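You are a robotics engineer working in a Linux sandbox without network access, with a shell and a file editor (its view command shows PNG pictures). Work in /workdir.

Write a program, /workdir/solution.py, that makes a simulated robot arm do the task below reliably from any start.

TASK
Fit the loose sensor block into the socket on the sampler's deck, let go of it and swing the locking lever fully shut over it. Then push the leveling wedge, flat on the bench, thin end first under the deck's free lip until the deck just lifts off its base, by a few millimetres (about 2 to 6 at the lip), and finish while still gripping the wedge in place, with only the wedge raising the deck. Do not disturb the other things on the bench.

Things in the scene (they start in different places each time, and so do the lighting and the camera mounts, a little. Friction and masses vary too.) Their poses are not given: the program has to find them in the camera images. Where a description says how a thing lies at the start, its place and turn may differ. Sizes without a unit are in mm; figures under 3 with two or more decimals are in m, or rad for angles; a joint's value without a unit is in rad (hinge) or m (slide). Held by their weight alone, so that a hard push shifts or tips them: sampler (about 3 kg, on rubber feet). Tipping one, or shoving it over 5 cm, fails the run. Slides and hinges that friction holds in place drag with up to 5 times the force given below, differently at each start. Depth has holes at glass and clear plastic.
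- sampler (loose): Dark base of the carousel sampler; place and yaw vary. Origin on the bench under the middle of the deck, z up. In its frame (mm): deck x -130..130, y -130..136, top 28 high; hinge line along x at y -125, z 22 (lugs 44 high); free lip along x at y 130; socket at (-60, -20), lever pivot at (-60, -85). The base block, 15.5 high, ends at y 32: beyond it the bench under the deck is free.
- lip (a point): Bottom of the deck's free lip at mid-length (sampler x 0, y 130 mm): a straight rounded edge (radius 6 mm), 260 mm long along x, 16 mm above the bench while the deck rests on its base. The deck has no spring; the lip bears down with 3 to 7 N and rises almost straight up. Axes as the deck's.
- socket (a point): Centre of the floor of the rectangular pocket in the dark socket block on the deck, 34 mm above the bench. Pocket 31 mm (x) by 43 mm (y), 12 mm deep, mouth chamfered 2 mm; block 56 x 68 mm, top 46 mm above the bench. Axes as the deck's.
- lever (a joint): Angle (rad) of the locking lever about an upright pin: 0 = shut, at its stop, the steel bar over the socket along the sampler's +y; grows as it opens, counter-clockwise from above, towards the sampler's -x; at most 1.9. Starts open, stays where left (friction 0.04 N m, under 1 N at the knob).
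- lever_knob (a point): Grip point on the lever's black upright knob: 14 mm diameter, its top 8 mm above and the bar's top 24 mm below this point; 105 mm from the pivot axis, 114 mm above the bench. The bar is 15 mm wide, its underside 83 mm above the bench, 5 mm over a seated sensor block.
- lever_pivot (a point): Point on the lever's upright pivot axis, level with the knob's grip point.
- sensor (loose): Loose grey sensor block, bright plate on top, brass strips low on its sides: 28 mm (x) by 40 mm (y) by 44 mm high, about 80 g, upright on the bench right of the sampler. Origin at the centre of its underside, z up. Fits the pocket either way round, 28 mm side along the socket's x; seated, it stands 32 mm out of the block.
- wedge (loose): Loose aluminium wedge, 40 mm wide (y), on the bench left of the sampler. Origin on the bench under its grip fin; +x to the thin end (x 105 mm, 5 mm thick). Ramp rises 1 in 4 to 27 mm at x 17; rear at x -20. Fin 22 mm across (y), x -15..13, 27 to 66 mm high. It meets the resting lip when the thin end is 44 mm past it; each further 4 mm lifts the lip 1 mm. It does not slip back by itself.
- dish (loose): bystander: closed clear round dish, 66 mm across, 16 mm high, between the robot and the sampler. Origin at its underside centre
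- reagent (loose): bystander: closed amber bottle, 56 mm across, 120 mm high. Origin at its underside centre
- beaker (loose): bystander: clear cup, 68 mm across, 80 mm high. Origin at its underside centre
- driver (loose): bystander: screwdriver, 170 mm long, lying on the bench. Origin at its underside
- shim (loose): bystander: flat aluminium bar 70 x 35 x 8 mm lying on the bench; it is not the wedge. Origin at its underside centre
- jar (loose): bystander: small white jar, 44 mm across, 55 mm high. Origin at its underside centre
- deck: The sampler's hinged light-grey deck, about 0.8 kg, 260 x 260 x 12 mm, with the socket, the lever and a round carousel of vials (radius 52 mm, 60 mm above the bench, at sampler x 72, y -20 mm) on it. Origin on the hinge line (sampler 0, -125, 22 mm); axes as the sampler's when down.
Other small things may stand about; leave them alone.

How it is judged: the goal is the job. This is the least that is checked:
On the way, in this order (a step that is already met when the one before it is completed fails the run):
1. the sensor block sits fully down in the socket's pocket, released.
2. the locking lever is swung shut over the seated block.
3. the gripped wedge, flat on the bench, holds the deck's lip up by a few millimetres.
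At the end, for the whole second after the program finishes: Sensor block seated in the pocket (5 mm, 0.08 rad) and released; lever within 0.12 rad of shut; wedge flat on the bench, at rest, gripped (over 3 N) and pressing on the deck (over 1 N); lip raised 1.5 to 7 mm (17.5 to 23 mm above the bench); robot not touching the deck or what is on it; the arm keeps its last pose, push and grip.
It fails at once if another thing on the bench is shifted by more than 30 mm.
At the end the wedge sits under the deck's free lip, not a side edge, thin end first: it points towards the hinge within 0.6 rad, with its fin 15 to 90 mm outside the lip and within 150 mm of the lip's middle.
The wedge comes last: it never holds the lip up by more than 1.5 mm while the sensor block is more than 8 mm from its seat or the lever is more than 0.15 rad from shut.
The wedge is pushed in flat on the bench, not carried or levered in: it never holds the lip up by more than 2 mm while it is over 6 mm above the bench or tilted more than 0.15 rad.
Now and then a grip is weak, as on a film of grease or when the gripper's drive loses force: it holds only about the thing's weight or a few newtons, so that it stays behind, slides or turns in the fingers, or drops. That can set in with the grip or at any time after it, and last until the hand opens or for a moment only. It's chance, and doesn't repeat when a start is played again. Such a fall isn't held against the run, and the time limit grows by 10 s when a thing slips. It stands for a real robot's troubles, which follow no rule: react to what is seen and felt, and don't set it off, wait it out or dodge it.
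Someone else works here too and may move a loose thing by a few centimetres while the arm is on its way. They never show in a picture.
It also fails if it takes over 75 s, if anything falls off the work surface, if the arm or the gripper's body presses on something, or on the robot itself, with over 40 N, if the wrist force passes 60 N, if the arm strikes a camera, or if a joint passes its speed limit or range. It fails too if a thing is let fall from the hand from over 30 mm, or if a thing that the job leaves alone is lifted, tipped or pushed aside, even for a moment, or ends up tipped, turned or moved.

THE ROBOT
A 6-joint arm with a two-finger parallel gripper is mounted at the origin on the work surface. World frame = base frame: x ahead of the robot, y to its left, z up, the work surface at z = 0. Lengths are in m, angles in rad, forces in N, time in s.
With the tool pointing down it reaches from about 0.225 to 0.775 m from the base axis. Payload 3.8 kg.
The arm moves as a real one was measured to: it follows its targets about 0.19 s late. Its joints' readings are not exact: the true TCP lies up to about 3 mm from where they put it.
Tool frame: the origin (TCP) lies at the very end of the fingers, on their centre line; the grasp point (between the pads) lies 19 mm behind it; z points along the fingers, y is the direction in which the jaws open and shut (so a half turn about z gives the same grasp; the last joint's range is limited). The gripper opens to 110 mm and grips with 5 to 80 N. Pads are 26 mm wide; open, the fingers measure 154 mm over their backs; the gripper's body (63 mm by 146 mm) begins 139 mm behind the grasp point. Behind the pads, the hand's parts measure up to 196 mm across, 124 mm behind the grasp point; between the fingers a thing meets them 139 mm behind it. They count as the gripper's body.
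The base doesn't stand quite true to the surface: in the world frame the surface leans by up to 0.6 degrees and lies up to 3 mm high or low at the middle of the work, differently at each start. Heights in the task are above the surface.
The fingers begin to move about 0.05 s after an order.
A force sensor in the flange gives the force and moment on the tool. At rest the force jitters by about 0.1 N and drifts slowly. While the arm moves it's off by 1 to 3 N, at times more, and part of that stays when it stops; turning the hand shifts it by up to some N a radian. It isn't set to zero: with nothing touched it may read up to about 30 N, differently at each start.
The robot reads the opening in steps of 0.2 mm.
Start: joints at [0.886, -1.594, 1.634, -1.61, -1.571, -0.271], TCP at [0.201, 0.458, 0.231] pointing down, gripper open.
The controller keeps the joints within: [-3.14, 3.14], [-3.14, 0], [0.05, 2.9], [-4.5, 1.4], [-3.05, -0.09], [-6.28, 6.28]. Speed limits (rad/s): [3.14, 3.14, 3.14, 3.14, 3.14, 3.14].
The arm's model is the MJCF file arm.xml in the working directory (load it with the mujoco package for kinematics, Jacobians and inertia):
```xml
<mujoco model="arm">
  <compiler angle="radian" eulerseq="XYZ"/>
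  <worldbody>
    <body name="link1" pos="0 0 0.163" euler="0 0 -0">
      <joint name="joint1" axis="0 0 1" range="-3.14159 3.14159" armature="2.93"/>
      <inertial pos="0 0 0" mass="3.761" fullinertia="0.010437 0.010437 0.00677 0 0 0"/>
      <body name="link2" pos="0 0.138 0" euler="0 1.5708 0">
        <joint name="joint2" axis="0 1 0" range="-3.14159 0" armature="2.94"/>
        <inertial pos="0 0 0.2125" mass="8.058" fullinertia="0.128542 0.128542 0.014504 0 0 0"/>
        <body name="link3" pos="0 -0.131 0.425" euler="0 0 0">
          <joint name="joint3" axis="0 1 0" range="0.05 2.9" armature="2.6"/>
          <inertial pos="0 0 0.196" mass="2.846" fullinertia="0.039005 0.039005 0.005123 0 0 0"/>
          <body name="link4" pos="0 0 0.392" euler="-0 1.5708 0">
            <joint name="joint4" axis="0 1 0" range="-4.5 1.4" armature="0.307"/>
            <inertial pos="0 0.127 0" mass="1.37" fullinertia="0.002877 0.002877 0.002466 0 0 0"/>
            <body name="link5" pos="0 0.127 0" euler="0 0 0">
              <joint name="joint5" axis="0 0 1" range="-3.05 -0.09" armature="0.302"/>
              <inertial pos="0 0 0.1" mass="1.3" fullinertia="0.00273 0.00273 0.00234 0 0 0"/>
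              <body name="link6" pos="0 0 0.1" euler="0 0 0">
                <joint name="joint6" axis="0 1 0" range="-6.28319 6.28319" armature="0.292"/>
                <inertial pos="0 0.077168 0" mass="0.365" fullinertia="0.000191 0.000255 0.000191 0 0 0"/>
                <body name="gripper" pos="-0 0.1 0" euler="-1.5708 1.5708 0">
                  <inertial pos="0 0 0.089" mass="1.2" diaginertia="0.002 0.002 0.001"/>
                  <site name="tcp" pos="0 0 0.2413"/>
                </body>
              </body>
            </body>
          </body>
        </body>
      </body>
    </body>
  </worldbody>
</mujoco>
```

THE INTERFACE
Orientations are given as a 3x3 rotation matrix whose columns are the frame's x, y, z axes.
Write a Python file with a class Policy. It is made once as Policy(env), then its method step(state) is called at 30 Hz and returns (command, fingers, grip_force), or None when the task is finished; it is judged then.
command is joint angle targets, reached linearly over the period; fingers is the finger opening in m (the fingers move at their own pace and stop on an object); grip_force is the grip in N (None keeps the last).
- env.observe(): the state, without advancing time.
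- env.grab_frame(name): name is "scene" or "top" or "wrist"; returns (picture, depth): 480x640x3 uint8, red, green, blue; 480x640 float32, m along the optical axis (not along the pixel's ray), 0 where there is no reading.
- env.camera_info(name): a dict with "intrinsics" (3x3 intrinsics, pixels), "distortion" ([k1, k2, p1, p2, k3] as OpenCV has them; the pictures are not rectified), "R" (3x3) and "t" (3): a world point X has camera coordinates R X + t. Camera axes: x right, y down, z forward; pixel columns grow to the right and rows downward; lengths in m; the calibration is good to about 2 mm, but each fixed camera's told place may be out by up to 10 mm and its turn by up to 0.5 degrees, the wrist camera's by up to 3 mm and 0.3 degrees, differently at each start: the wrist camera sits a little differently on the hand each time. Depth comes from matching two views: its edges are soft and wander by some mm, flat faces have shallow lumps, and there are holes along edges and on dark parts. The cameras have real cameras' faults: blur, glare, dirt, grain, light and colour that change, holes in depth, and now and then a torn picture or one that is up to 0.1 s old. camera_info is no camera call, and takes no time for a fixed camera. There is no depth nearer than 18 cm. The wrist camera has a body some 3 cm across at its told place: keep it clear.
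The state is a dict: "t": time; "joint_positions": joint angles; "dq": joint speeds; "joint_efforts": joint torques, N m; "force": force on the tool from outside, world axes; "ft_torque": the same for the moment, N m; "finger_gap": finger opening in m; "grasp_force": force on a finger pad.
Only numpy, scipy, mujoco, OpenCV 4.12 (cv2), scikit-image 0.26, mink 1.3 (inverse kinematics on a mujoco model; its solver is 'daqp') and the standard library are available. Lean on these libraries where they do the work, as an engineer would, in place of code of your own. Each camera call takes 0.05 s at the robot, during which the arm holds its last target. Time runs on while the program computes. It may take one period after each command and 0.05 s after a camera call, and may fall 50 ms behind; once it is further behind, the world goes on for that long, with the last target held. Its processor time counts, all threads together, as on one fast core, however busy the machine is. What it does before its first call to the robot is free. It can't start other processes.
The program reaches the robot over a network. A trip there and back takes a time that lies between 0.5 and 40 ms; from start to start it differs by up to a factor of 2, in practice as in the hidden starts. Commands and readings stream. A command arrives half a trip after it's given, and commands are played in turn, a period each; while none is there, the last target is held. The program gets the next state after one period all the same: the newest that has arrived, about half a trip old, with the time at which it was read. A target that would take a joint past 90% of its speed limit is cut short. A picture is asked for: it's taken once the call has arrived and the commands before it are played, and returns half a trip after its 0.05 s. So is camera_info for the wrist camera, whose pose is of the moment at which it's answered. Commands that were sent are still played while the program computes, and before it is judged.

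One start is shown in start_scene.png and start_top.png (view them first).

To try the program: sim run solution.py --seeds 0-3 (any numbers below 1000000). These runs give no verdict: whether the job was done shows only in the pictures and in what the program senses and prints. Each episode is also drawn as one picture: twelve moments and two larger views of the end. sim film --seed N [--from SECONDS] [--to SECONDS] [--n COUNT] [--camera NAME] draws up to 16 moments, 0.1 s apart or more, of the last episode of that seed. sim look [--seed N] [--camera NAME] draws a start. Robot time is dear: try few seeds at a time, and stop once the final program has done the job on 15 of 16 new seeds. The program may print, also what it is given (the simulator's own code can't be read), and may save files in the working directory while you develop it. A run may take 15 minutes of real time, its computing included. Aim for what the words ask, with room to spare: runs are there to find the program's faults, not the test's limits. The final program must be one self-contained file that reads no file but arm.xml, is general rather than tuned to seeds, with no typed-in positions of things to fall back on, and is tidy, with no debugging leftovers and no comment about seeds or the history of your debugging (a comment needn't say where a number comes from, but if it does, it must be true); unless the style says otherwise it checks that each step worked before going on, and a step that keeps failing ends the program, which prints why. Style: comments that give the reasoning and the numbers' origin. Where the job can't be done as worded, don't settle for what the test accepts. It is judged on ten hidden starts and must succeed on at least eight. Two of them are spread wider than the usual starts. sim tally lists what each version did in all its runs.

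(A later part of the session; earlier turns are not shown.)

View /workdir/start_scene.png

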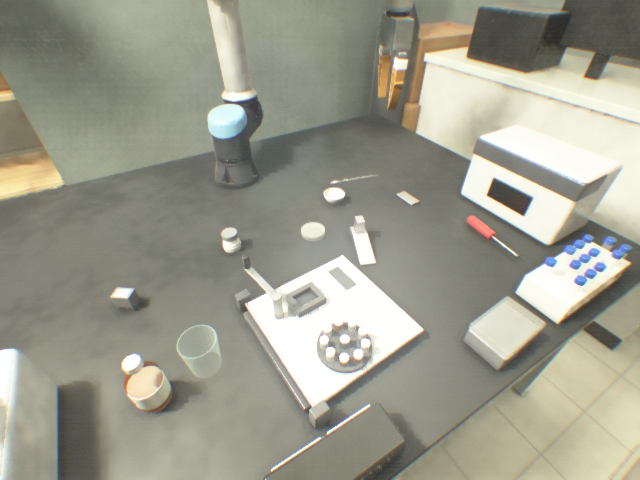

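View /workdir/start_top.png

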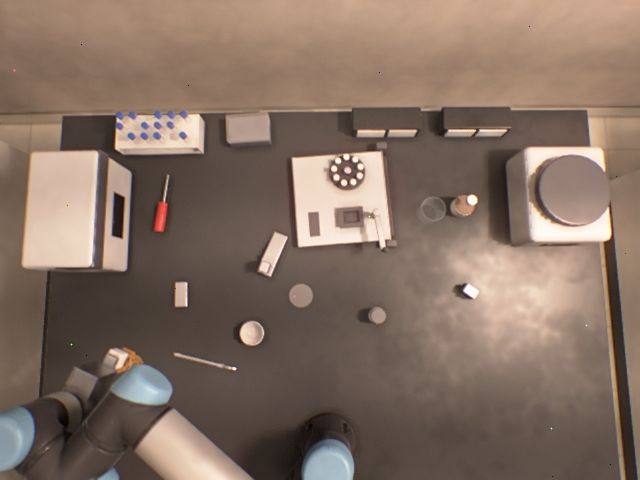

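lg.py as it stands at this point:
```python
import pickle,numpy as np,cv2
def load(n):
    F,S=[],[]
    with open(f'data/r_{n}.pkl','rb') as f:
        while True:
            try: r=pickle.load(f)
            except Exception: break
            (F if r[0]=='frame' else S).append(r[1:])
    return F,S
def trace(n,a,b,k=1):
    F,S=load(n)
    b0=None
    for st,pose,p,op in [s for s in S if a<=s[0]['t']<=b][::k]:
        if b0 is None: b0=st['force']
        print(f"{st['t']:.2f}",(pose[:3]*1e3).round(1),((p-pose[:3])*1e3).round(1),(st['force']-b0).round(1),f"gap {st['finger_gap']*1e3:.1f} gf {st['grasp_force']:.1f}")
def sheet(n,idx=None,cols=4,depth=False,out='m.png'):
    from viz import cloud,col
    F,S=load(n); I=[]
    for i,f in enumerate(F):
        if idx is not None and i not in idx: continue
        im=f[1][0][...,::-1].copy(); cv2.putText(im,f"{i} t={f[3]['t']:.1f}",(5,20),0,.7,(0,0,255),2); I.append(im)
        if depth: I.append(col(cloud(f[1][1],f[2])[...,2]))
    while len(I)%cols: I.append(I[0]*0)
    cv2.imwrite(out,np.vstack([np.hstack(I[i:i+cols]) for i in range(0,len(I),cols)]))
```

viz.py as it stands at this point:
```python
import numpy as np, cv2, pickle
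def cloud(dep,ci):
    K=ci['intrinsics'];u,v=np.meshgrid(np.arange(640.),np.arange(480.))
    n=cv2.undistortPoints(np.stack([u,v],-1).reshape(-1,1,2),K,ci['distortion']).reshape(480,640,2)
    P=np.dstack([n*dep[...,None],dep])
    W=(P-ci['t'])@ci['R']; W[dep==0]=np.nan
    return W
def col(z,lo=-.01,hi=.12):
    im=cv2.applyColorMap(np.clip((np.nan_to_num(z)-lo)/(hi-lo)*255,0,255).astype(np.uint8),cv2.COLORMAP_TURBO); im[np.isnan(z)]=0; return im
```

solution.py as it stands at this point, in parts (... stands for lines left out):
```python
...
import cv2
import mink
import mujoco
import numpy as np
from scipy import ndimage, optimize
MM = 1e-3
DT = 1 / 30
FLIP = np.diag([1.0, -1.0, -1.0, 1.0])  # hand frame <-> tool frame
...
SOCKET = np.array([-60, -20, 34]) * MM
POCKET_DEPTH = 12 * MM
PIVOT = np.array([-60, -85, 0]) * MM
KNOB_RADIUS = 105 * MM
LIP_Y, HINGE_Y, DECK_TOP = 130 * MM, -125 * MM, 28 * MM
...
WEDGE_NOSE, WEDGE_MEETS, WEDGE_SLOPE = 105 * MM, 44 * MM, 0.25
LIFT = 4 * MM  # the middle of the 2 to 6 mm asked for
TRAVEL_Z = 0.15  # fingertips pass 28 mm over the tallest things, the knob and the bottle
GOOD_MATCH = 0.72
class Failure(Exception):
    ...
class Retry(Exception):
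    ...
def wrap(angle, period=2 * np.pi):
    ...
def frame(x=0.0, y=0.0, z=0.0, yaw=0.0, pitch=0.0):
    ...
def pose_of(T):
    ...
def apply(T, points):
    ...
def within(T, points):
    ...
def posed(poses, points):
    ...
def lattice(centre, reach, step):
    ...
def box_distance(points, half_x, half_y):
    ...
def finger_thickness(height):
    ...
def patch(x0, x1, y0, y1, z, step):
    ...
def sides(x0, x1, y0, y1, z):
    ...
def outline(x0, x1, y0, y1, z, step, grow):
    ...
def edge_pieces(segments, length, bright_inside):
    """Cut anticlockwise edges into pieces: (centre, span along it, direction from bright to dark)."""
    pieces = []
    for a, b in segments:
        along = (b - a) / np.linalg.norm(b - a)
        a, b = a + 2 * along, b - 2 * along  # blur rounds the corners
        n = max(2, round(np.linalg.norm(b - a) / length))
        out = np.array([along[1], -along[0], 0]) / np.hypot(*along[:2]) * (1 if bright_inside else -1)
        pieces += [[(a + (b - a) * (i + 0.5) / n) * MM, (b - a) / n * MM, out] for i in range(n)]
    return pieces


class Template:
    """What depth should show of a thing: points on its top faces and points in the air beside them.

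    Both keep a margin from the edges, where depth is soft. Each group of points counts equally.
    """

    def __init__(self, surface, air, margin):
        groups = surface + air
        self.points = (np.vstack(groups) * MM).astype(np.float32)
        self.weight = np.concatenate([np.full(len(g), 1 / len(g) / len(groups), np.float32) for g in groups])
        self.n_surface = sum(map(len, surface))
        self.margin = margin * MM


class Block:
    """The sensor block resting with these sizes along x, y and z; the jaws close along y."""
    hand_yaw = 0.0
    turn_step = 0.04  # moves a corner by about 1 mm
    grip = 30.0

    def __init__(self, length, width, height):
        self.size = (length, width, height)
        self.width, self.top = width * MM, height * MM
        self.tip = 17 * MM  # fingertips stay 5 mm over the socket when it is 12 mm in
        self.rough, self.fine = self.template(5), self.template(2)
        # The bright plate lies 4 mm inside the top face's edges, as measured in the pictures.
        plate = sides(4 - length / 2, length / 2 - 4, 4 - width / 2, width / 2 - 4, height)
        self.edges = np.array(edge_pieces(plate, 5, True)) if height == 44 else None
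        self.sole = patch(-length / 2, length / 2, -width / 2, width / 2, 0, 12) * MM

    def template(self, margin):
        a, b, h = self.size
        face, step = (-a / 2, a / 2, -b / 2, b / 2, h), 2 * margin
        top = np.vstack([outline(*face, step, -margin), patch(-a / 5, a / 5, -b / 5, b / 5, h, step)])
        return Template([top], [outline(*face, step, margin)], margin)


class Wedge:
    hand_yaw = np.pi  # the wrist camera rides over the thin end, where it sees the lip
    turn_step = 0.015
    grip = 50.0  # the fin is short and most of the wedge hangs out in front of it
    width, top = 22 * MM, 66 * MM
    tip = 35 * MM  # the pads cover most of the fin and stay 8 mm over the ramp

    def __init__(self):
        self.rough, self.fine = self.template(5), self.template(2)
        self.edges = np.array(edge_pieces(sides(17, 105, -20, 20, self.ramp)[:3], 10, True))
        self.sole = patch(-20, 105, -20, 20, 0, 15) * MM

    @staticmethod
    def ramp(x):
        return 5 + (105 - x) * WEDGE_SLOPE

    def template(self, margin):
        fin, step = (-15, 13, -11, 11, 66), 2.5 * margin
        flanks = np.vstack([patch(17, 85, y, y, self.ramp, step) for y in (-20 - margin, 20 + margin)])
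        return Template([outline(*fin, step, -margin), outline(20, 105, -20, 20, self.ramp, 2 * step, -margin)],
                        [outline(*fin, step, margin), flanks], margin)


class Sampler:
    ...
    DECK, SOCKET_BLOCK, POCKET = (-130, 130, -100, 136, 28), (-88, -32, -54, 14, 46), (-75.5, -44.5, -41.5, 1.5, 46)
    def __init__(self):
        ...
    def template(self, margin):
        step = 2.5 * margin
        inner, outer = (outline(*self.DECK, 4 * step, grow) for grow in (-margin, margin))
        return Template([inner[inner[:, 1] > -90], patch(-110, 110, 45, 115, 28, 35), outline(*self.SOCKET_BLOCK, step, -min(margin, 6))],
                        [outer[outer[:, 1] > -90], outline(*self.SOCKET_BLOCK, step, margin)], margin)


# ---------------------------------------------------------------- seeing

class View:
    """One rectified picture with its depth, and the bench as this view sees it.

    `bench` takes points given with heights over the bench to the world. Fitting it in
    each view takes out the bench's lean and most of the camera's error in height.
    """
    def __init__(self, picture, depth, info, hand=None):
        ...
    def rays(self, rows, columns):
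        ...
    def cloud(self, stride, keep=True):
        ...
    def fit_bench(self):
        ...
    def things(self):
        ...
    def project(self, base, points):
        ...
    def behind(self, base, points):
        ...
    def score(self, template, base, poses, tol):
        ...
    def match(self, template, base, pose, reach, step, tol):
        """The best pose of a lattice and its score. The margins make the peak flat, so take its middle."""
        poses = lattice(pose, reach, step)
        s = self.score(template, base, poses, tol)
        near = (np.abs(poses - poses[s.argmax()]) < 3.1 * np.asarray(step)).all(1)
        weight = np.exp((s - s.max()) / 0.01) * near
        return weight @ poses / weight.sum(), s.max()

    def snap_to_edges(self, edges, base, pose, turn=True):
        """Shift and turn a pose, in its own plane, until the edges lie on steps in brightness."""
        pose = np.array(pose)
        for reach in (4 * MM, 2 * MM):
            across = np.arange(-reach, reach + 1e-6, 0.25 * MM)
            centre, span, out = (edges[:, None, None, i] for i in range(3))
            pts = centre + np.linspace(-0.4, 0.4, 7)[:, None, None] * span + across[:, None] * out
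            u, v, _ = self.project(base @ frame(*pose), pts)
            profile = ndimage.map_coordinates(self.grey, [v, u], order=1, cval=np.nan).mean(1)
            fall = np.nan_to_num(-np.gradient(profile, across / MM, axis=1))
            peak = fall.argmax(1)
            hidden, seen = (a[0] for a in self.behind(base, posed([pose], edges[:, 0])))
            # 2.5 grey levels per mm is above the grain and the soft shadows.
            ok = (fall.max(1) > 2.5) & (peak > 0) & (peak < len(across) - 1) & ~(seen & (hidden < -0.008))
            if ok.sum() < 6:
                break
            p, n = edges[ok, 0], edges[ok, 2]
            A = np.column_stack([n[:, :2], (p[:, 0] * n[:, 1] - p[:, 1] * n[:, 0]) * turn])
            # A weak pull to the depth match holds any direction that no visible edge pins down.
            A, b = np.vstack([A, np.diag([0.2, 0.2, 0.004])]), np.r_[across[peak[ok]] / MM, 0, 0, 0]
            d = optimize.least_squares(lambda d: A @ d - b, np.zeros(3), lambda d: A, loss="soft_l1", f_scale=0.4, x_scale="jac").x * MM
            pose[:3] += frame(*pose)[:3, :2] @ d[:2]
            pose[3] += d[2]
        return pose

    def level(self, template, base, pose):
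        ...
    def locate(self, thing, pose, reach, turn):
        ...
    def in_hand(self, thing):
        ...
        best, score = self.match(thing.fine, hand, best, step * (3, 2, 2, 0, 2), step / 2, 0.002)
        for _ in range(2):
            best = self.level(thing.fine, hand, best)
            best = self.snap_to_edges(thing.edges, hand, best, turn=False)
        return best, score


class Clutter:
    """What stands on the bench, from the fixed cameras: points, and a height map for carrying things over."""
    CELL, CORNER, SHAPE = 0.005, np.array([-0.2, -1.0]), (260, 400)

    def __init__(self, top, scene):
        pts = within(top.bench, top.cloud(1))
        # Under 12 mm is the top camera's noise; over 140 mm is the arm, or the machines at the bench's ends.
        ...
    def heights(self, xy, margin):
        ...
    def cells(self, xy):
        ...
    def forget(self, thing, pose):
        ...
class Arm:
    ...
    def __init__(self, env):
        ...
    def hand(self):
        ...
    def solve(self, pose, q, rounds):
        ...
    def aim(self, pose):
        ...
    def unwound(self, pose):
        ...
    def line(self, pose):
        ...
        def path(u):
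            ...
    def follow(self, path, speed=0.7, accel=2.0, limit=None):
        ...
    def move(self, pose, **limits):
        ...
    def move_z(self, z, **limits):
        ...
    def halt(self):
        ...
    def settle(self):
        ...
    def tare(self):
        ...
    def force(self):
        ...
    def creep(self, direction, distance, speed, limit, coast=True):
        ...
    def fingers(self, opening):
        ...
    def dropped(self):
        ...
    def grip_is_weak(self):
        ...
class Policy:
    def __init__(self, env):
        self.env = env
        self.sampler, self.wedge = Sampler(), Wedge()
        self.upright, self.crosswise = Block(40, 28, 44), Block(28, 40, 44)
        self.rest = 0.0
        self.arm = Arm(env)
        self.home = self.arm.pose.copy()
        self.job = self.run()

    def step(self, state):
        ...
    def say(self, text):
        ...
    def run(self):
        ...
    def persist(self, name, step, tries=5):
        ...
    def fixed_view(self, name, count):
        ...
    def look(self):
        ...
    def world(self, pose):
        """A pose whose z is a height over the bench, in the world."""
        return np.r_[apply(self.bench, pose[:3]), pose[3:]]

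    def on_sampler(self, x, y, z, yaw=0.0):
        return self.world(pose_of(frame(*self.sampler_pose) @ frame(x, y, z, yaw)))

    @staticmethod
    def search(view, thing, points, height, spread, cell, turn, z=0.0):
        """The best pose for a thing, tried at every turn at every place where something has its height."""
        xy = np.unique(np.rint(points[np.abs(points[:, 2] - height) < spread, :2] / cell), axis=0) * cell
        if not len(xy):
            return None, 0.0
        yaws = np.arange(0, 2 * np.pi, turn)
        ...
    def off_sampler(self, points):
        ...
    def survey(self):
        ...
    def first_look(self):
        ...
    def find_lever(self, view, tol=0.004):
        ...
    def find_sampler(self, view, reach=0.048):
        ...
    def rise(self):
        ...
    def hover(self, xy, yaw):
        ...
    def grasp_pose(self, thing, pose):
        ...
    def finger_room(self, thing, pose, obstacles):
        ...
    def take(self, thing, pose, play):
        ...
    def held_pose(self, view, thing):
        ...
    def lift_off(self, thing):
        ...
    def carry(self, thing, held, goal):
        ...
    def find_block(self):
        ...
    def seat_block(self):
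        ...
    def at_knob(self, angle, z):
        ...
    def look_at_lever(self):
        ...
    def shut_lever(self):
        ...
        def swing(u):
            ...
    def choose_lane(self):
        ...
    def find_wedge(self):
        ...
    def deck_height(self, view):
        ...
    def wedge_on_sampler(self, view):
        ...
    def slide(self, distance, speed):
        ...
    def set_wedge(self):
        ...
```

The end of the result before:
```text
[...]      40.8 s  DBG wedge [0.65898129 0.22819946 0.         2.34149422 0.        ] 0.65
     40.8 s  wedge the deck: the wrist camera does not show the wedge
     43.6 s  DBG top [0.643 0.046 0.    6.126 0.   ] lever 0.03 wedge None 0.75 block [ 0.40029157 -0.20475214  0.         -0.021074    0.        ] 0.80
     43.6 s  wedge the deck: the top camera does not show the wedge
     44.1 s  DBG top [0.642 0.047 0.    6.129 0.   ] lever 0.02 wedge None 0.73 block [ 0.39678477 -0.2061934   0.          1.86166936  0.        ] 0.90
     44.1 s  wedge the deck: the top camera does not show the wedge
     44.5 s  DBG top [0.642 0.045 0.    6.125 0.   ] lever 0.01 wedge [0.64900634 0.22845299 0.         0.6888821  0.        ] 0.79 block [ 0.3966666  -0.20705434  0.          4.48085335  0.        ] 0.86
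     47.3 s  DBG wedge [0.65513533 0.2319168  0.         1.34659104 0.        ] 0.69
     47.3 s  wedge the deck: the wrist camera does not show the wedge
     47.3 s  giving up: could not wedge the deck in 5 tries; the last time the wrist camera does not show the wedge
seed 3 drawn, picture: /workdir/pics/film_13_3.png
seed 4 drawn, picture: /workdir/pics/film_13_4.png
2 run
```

```bash
cd /workdir; cat > t5.py <<'E'
from lg import *
from solution import *
from viz import col
import sys
n=sys.argv[1]; F,S=load(n); F=[f for f in F if f[0]=='wrist']; R=[]
for i in map(int,sys.argv[2:]):
    f=F[i]; v=View(*f[1],f[2],f[4]); 
    rows,cols=np.mgrid[:480,:640]; z=(v.eye+v.rays(rows.ravel(),cols.ravel())*v.depth.reshape(-1,1))[:,2].reshape(480,640); z[v.depth==0]=np.nan
    sl=(slice(130,350),slice(270,430))
    R.append(cv2.resize(np.vstack([v.picture[sl][...,::-1],col(z,0,.13)[sl]]),None,fx=3,fy=3,interpolation=cv2.INTER_NEAREST))
cv2.imwrite('m.png',np.hstack(R))
E
python t5.py 380915 0 1 3 4
```

View /workdir/m.png

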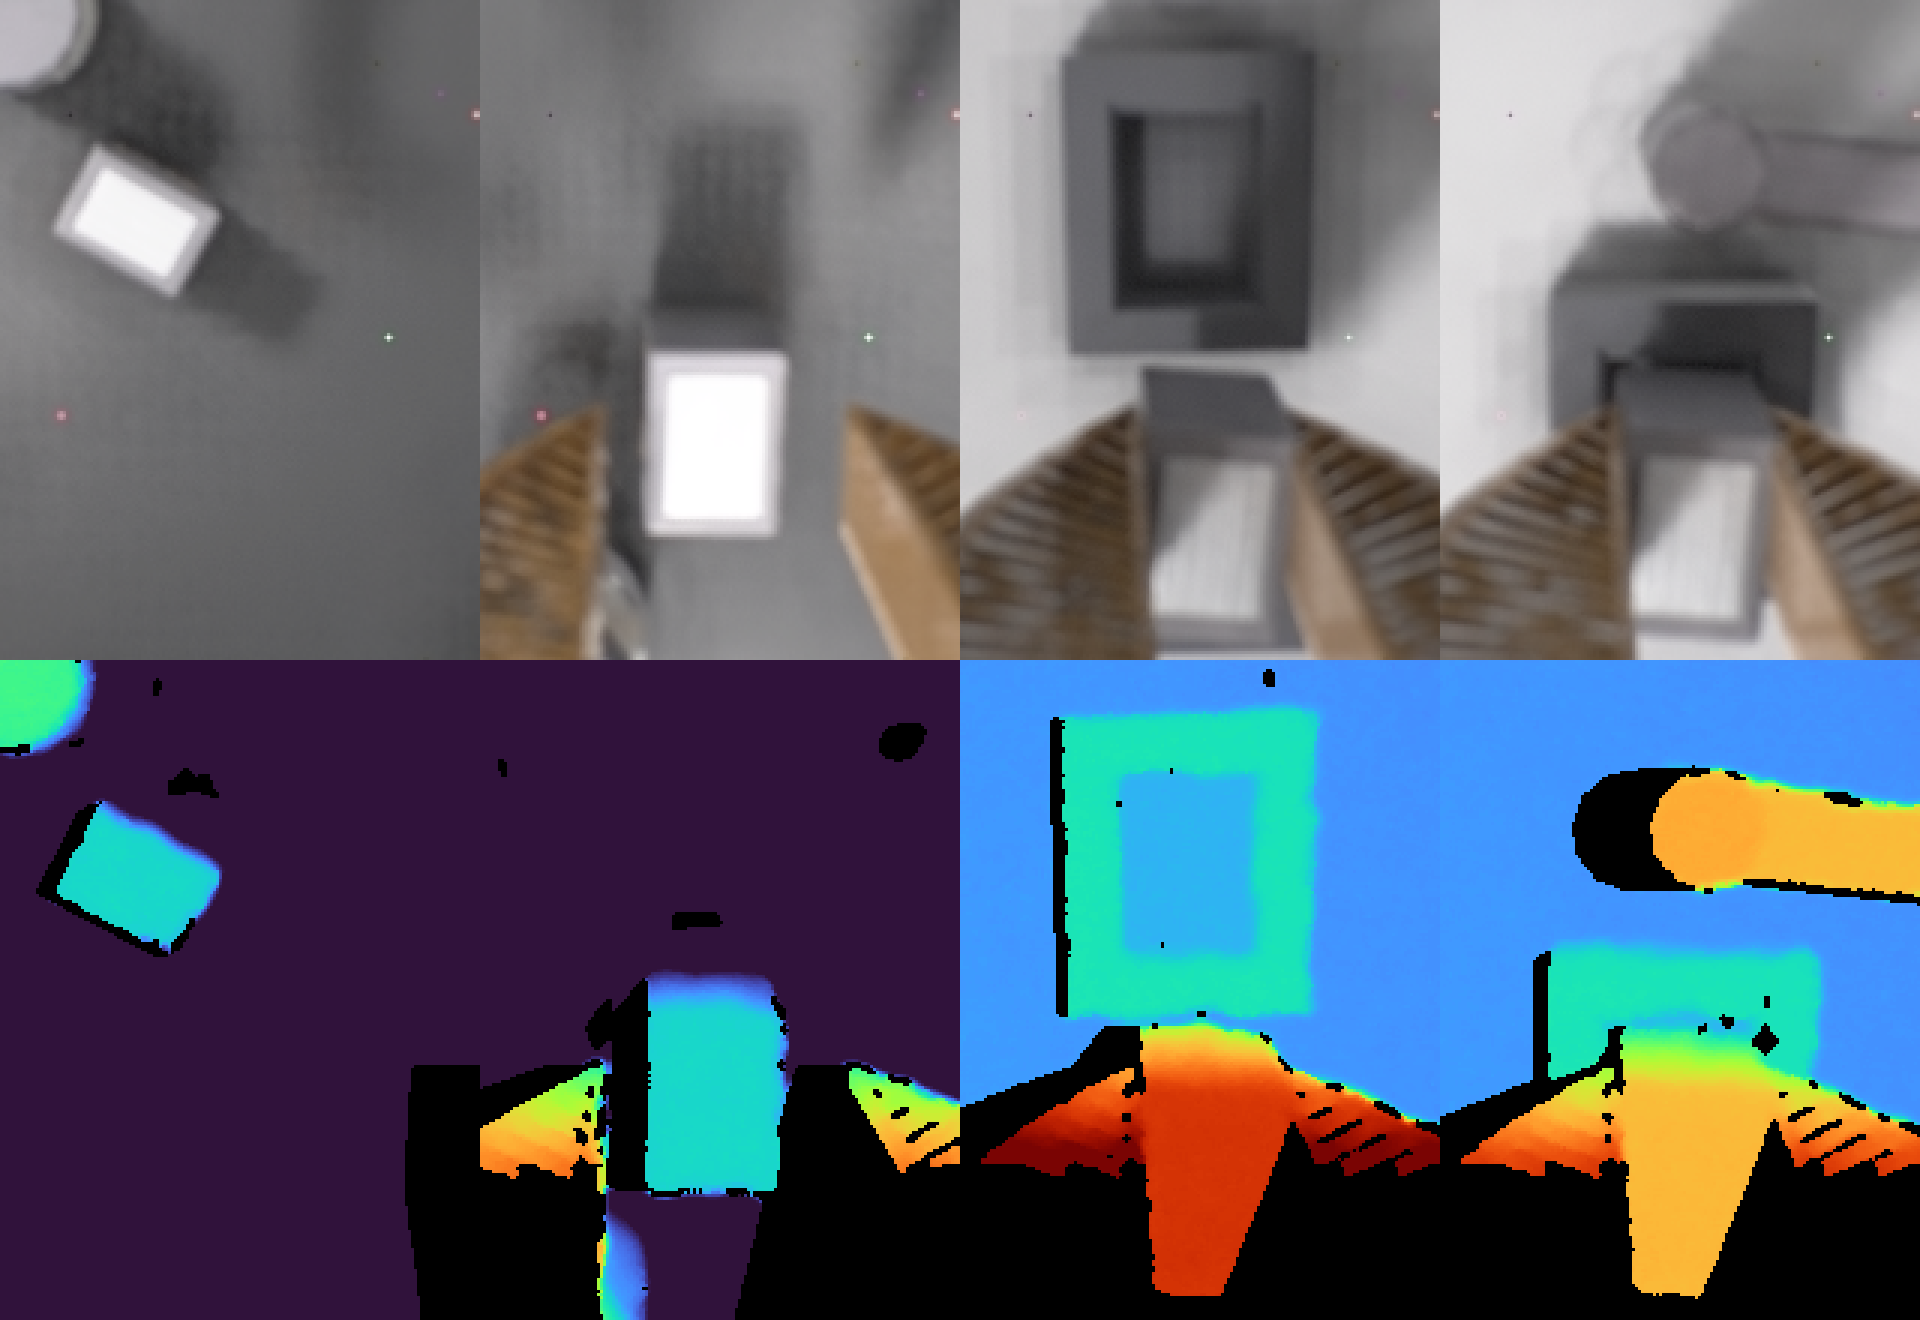

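```bash
cd /workdir; cat > ed.py <<'E'
import re
s=open('solution.py').read()
def rep(a,b,cnt=1):
    global s
    assert s.count(a)>=1,a
    if cnt==1: assert s.count(a)==1,(s.count(a),a)
    s=s.replace(a,b)
def between(a,b,new):
    global s
    i=s.index(a); j=s.index(b,i); s=s[:i]+new+s[j:]
def save(): open('solution.py','w').write(s)
E
cat > e1.py <<'E'
from ed import *
between("        # The bright plate lies 4 mm","        self.sole = patch(-length",'''        # The top face may be brighter or darker than its ground. The plate lies 4 mm inside it, as measured in the pictures.
        face = sides(-length / 2, length / 2, -width / 2, width / 2, height)
        plate = sides(4 - length / 2, length / 2 - 4, 4 - width / 2, width / 2 - 4, height) if height == 44 else []
        self.edges = np.array(edge_pieces(plate, 4, True) + edge_pieces(face, 8, True) + edge_pieces(face, 8, False))
        self.flats = patch(6 - length / 2, length / 2 - 5, 6 - width / 2, width / 2 - 6, height, 2) * MM
''')
between("class Wedge:","    @staticmethod\n    def ramp",'''class Wedge:
    """The wedge, of which the ramp is in view up to x = `shown`."""
    hand_yaw = np.pi  # the wrist camera rides over the thin end, where it sees the lip
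    grip = 50.0  # the fin is short and most of the wedge hangs out in front of it
    width, top = 22 * MM, 66 * MM
    tip = 35 * MM  # the pads cover most of the fin and stay 8 mm over the ramp

    def __init__(self, shown):
        self.shown, self.turn_step = shown, 1.5 / shown
        self.rough, self.fine = self.template(5), self.template(2)
        right, nose, left, _ = sides(17, shown, -20, 20, self.ramp)
        flanks = sides(-20, 17, -20, 20, 27)[::2]
        self.edges = np.array(edge_pieces([right, left] + flanks + [nose] * (shown == 105), 8, True))
        self.flats = np.vstack([patch(-11, 8, -6, 6, 66, 2), patch(22, shown - 4, -15, 15, self.ramp, 4)]) * MM
        self.sole = patch(-20, 105, -20, 20, 0, 15) * MM

''')
rep("patch(17, 85, y, y, self.ramp, step)","patch(17, min(85, self.shown), y, y, self.ramp, step)")
rep("outline(20, 105, -20, 20, self.ramp, 2 * step, -margin)]","patch(21, self.shown - 4, margin - 20, 20 - margin, self.ramp, 2 * step)]")
rep('''# ---------------------------------------------------------------- seeing
''','''class Lip:
    """The deck's free end: all that the wrist camera sees of the sampler from over the wedge."""
    turn_step = 0.012
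    END = (-130, 130, 85, 136, 28)

    def __init__(self):
        self.rough, self.fine = self.template(8), self.template(2.5)
        self.edges = np.array(edge_pieces(sides(*self.END)[1:], 12, True))

    def template(self, margin):
        inner, outer = (outline(*self.END, 8, grow) for grow in (-margin - 1, margin))
        return Template([inner], [outer[outer[:, 1] > 90]], margin)


# ---------------------------------------------------------------- seeing
''')
between("    def snap_to_edges","class Clutter",'''    def snap_to_edges(self, thing, base, pose):
        """Shift and turn a pose, in its own plane, until the thing's edges lie on steps in brightness."""
        pitch, across = 0.25, np.arange(-28, 29) * 0.25
        centre, span, out = (thing.edges[:, None, None, i] for i in range(3))
        pts = centre + np.linspace(-0.4, 0.4, 7)[:, None, None] * span + across[:, None] * MM * out
        u, v, _ = self.project(base @ frame(*pose), pts)
        profile = ndimage.map_coordinates(self.grey, [v, u], order=1, cval=np.nan).mean(1)
        fall = np.nan_to_num(-np.gradient(profile, pitch, axis=1)).clip(0)  # grey levels per mm
        r, seen = (a[0] for a in self.behind(base, posed([pose], thing.edges[:, 0])))
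        fall[seen & (r < -0.008)] = 0  # hidden by something nearer

        # All edges vote together, strong ones hardly more than weak, so that a shadow or a neighbouring edge can't win.
        p, n = thing.edges[:, 0] / MM, thing.edges[:, 2]
        A = np.column_stack([n[:, :2], p[:, 0] * n[:, 1] - p[:, 1] * n[:, 0]])  # a piece's move across itself
        scale = np.array([1, 1, thing.turn_step])
        moves = lattice((0, 0, 0), 3.5 * scale, 0.5 * scale)
        index = np.clip(np.rint(moves @ A.T / pitch).astype(int) + 28, 4, 52)
        rows = np.arange(len(A))
        votes = (fall / (fall + 8))[rows, index].mean(1) - 0.001 * ((moves / scale) ** 2).sum(1)
        move, index = moves[votes.argmax()], index[votes.argmax()]

        # Then least squares on each piece's own peak within 1 mm. 2.5 levels per mm is above grain and soft shadows.
        window = fall[rows[:, None], index[:, None] + np.arange(-4, 5)]
        peak = window.argmax(1)
        ok = (window.max(1) > 2.5) & (peak > 0) & (peak < 8)
        if ok.sum() < 6:
            return pose
        hold = np.diag(0.3 / scale)  # keeps any direction that no visible edge pins down
        A, b = np.vstack([A[ok], hold]), np.r_[across[(index + peak - 4)[ok]], hold @ move]
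        move = optimize.least_squares(lambda d: A @ d - b, move, lambda d: A, loss="soft_l1", f_scale=0.4, x_scale=scale).x
        return pose + np.r_[frame(*pose)[:3, :2] @ move[:2] * MM, move[2], 0]

    def level(self, thing, base, pose):
        """Correct a pose's height and pitch to the depth of the thing's flat faces."""
        pts = posed([pose], thing.flats)
        r, seen = (a[0] for a in self.behind(base, pts))
        ok = seen & (np.abs(r) < 0.004)
        if ok.sum() < 20:
            return pose
        world = apply(base, pts[0, ok])
        world += (world - self.eye) * (r / self.project(base, pts)[2][0])[ok, None]
        local = within(base @ frame(*pose), world)
        rise = local[:, 2] - thing.flats[ok, 2]
        lift, slope = optimize.least_squares(lambda c: (c[0] + c[1] * local[:, 0] - rise) / MM, [0, 0], loss="soft_l1", f_scale=0.5).x
        # Pitch about the faces, so that they stay where they were found.
        z = thing.flats[:, 2].mean()
        return pose_of(frame(*pose) @ frame(z=z + lift, pitch=-slope) @ frame(z=-z))

    def locate(self, thing, pose, reach, turn):
        """Pose and score of a thing that stands near `pose`, level with the bench."""
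        coarse, t = thing.rough.margin, thing.turn_step
        pose, _ = self.match(thing.rough, self.bench, pose, (reach, reach, 0, turn, 0), (coarse, coarse, 1, 4 * t, 1), 0.005)
        for _ in range(2):
            pose, score = self.match(thing.fine, self.bench, pose, (0.006, 0.006, 0, 5 * t, 0), (0.0015, 0.0015, 1, t, 1), 0.003)
        return self.snap_to_edges(thing, self.bench, pose), score

    def in_hand(self, thing):
        """Pose in the hand of the thing between the jaws, which may have slid or turned, and its score."""
        pose, hand = np.array([0, 0, -thing.tip, thing.hand_yaw, 0]), self.hand
        best, score = self.match(thing.fine, hand, pose, (0.006, 0.004, 0.004, 0, 0), (0.001, 0.001, 0.001, 1, 1), 0.002)
        if score < GOOD_MATCH:
            far, _ = self.match(thing.rough, hand, pose - [0, 0, 0.006, 0, 0], (0.024, 0, 0.02, 0, 0.6), (0.003, 1, 0.002, 1, 0.05), 0.003)
            step = np.array([0.001, 0.001, 0.001, 1, thing.turn_step])
            far, far_score = self.match(thing.fine, hand, far, step * (6, 3, 3, 0, 3), step, 0.002)
            if far_score > score + 0.02:
                best, score = far, far_score
        best = self.level(thing, hand, best)
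        best = self.snap_to_edges(thing, hand, best)
        return self.level(thing, hand, best), score


''')
rep("self.sampler, self.wedge = Sampler(), Wedge()","self.sampler, self.lip = Sampler(), Lip()\n        self.wedge, self.wedge_rear = Wedge(105), Wedge(36)  # pushed home, it is hidden from x = 39 on")
save()
E
python e1.py; cat > t6.py <<'E'
from lg import *
from solution import *
np.set_printoptions(suppress=True,precision=4,linewidth=200)
U,W,Wr,Sa,L=Block(40,28,44),Wedge(105),Wedge(36),Sampler(),Lip()
def views(n): return [View(*f[1],f[2],f[4]) for f in load(n)[0] if f[0]=='wrist']
V=views('380915')
print(V[0].locate(U,np.array([.3395,-.2274,0,1.09,0]),.005,.16),V[1].locate(U,np.array([.3395,-.2274,0,1.09,0]),.01,.16))
for i in range(2,9): print(i,V[i].in_hand(U))
for i in (3,5,7,9,10): print(i,V[i].locate(Sa,np.array([.581,-.144,0,.033,0]),.048,.2))
for i in range(14,18): print(i,V[i].in_hand(W),V[i].in_hand(Wr),V[i].locate(L,np.array([.581,-.133,0,.05,0]),.016,.05))
V=views('633691')
print(V[0].locate(U,np.array([.5984,-.24,0,1.27,0]),.005,.16),V[1].locate(U,np.array([.5984,-.24,0,1.27,0]),.01,.16))
for i in range(2,5): print(i,V[i].in_hand(U))
for i in range(10,14): print(i,V[i].in_hand(W),V[i].in_hand(Wr),V[i].locate(L,np.array([.647,.05,0,6.135,0]),.016,.05))
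v=V[14]; pts=v.things(); near=pts[np.hypot(*(pts[:,:2]-[.655,.23]).T)<.12]
p,s=Policy.search(v,Wr,near,.066,.003,.005,.1); print(p,s,v.locate(Wr,p,.005,.1))
E
python t6.py
```

```text
(array([ 0.3393, -0.2281,  0.    ,  1.0801,  0.    ]), np.float32(0.9142735)) (array([ 0.341 , -0.2283,  0.    ,  1.064 ,  0.    ]), np.float32(0.890205))
2 (array([ 0.0055, -0.0005, -0.0161, -0.0583, -0.0083]), np.float32(0.7570568))
3 (array([ 0.0056, -0.0007, -0.0163, -0.0875, -0.019 ]), np.float32(0.7557361))
4 (array([ 0.0054, -0.0008, -0.0164, -0.0803, -0.0195]), np.float32(0.76669085))
5 (array([ 0.0055, -0.0005, -0.0162, -0.0501, -0.0175]), np.float32(0.7633598))
6 (array([ 0.0064, -0.0007, -0.0161, -0.0795, -0.0154]), np.float32(0.75182796))
7 (array([ 0.0052, -0.0009, -0.0161, -0.0824, -0.0177]), np.float32(0.7577614))
8 (array([ 0.005 , -0.0009, -0.0162, -0.0839, -0.0153]), np.float32(0.7551557))
3 (array([ 0.5813, -0.1326,  0.    ,  0.0536,  0.    ]), np.float32(0.7661824))
5 (array([ 0.5812, -0.1325,  0.    ,  0.0502,  0.    ]), np.float32(0.78411055))
7 (array([ 0.5813, -0.1329,  0.    ,  0.0506,  0.    ]), np.float32(0.7861779))
9 (array([ 0.5786, -0.1323,  0.    ,  0.0393,  0.    ]), np.float32(0.8607608))
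10 (array([ 0.5815, -0.1326,  0.    ,  0.0549,  0.    ]), np.float32(0.736493))
14 (array([ 0.0002,  0.0001, -0.0348, -3.1364, -0.0079]), np.float32(0.78050375)) (array([-0.0014,  0.0003, -0.0349, -3.1313,  0.0023]), np.float32(0.78124714)) (array([ 0.5695, -0.1445,  0.    , -0.034 ,  0.    ]), np.float32(0.5))
15 (array([-0.0018, -0.0001, -0.035 ,  3.1364, -0.0009]), np.float32(0.7768576)) (array([-0.0006,  0.0008, -0.0349, -3.1138,  0.002 ]), np.float32(0.78241587)) (array([ 0.5847, -0.132 ,  0.    ,  0.0494,  0.    ]), np.float32(0.95363235))
16 (array([ 0.0002, -0.0003, -0.0349,  3.1374, -0.0062]), np.float32(0.797374)) (array([-0.0016,  0.0001, -0.035 , -3.1298,  0.0009]), np.float32(0.77957284)) (array([ 0.5852, -0.1319,  0.    ,  0.0503,  0.    ]), np.float32(0.8221653))
17 (array([-0.0012,  0.0003, -0.0349, -3.1391,  0.0143]), np.float32(0.6392372)) (array([-0.0006, -0.0005, -0.0348,  3.1188,  0.0177]), np.float32(0.79532725)) (array([ 0.5825, -0.1335,  0.    ,  0.0511,  0.    ]), np.float32(0.75822335))
(array([ 0.6006, -0.2449,  0.    ,  1.2942,  0.    ]), np.float32(0.9158143)) (array([ 0.6011, -0.2455,  0.    ,  1.2764,  0.    ]), np.float32(0.8952831))
2 (array([-0.0002, -0.0001, -0.016 ,  0.0144, -0.0003]), np.float32(0.7512258))
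3 (array([-0.0004, -0.0003, -0.0161,  0.0252,  0.0075]), np.float32(0.7506409))
4 (array([-0.0007, -0.0002, -0.0159,  0.0148, -0.0035]), np.float32(0.76938623))
10 (array([-0.    , -0.0004, -0.0347, -3.1405,  0.0126]), np.float32(0.7740456)) (array([ 0.0005,  0.0006, -0.0345, -3.0952,  0.0176]), np.float32(0.78266823)) (array([0.6473, 0.0555, 0.    , 6.1298, 0.    ]), np.float32(0.6006571))
11 (array([-0.0007,  0.0001, -0.035 , -3.1413,  0.0145]), np.float32(0.76819825)) (array([ 0.0005,  0.0007, -0.0348, -3.1106,  0.0197]), np.float32(0.7738606)) (array([0.6505, 0.0507, 0.    , 6.1363, 0.    ]), np.float32(0.8763702))
12 (array([ 0.0008, -0.0001, -0.0346,  3.1366,  0.0044]), np.float32(0.8120983)) (array([ 0.0004,  0.0001, -0.0346, -3.1283,  0.0112]), np.float32(0.7856066)) (array([0.6518, 0.0498, 0.    , 6.1433, 0.    ]), np.float32(0.8183908))
13 (array([-0.0004,  0.0006, -0.0347, -3.1252,  0.0104]), np.float32(0.6334383)) (array([-0.0002, -0.    , -0.0347,  3.1362,  0.0123]), np.float32(0.772856)) (array([0.6481, 0.0497, 0.    , 6.1377, 0.    ]), np.float32(0.7271612))
[0.6597 0.2264 0.     4.5969 0.    ] 0.9999987 (array([0.6587, 0.2261, 0.    , 4.5654, 0.    ]), np.float32(0.9084978))
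```

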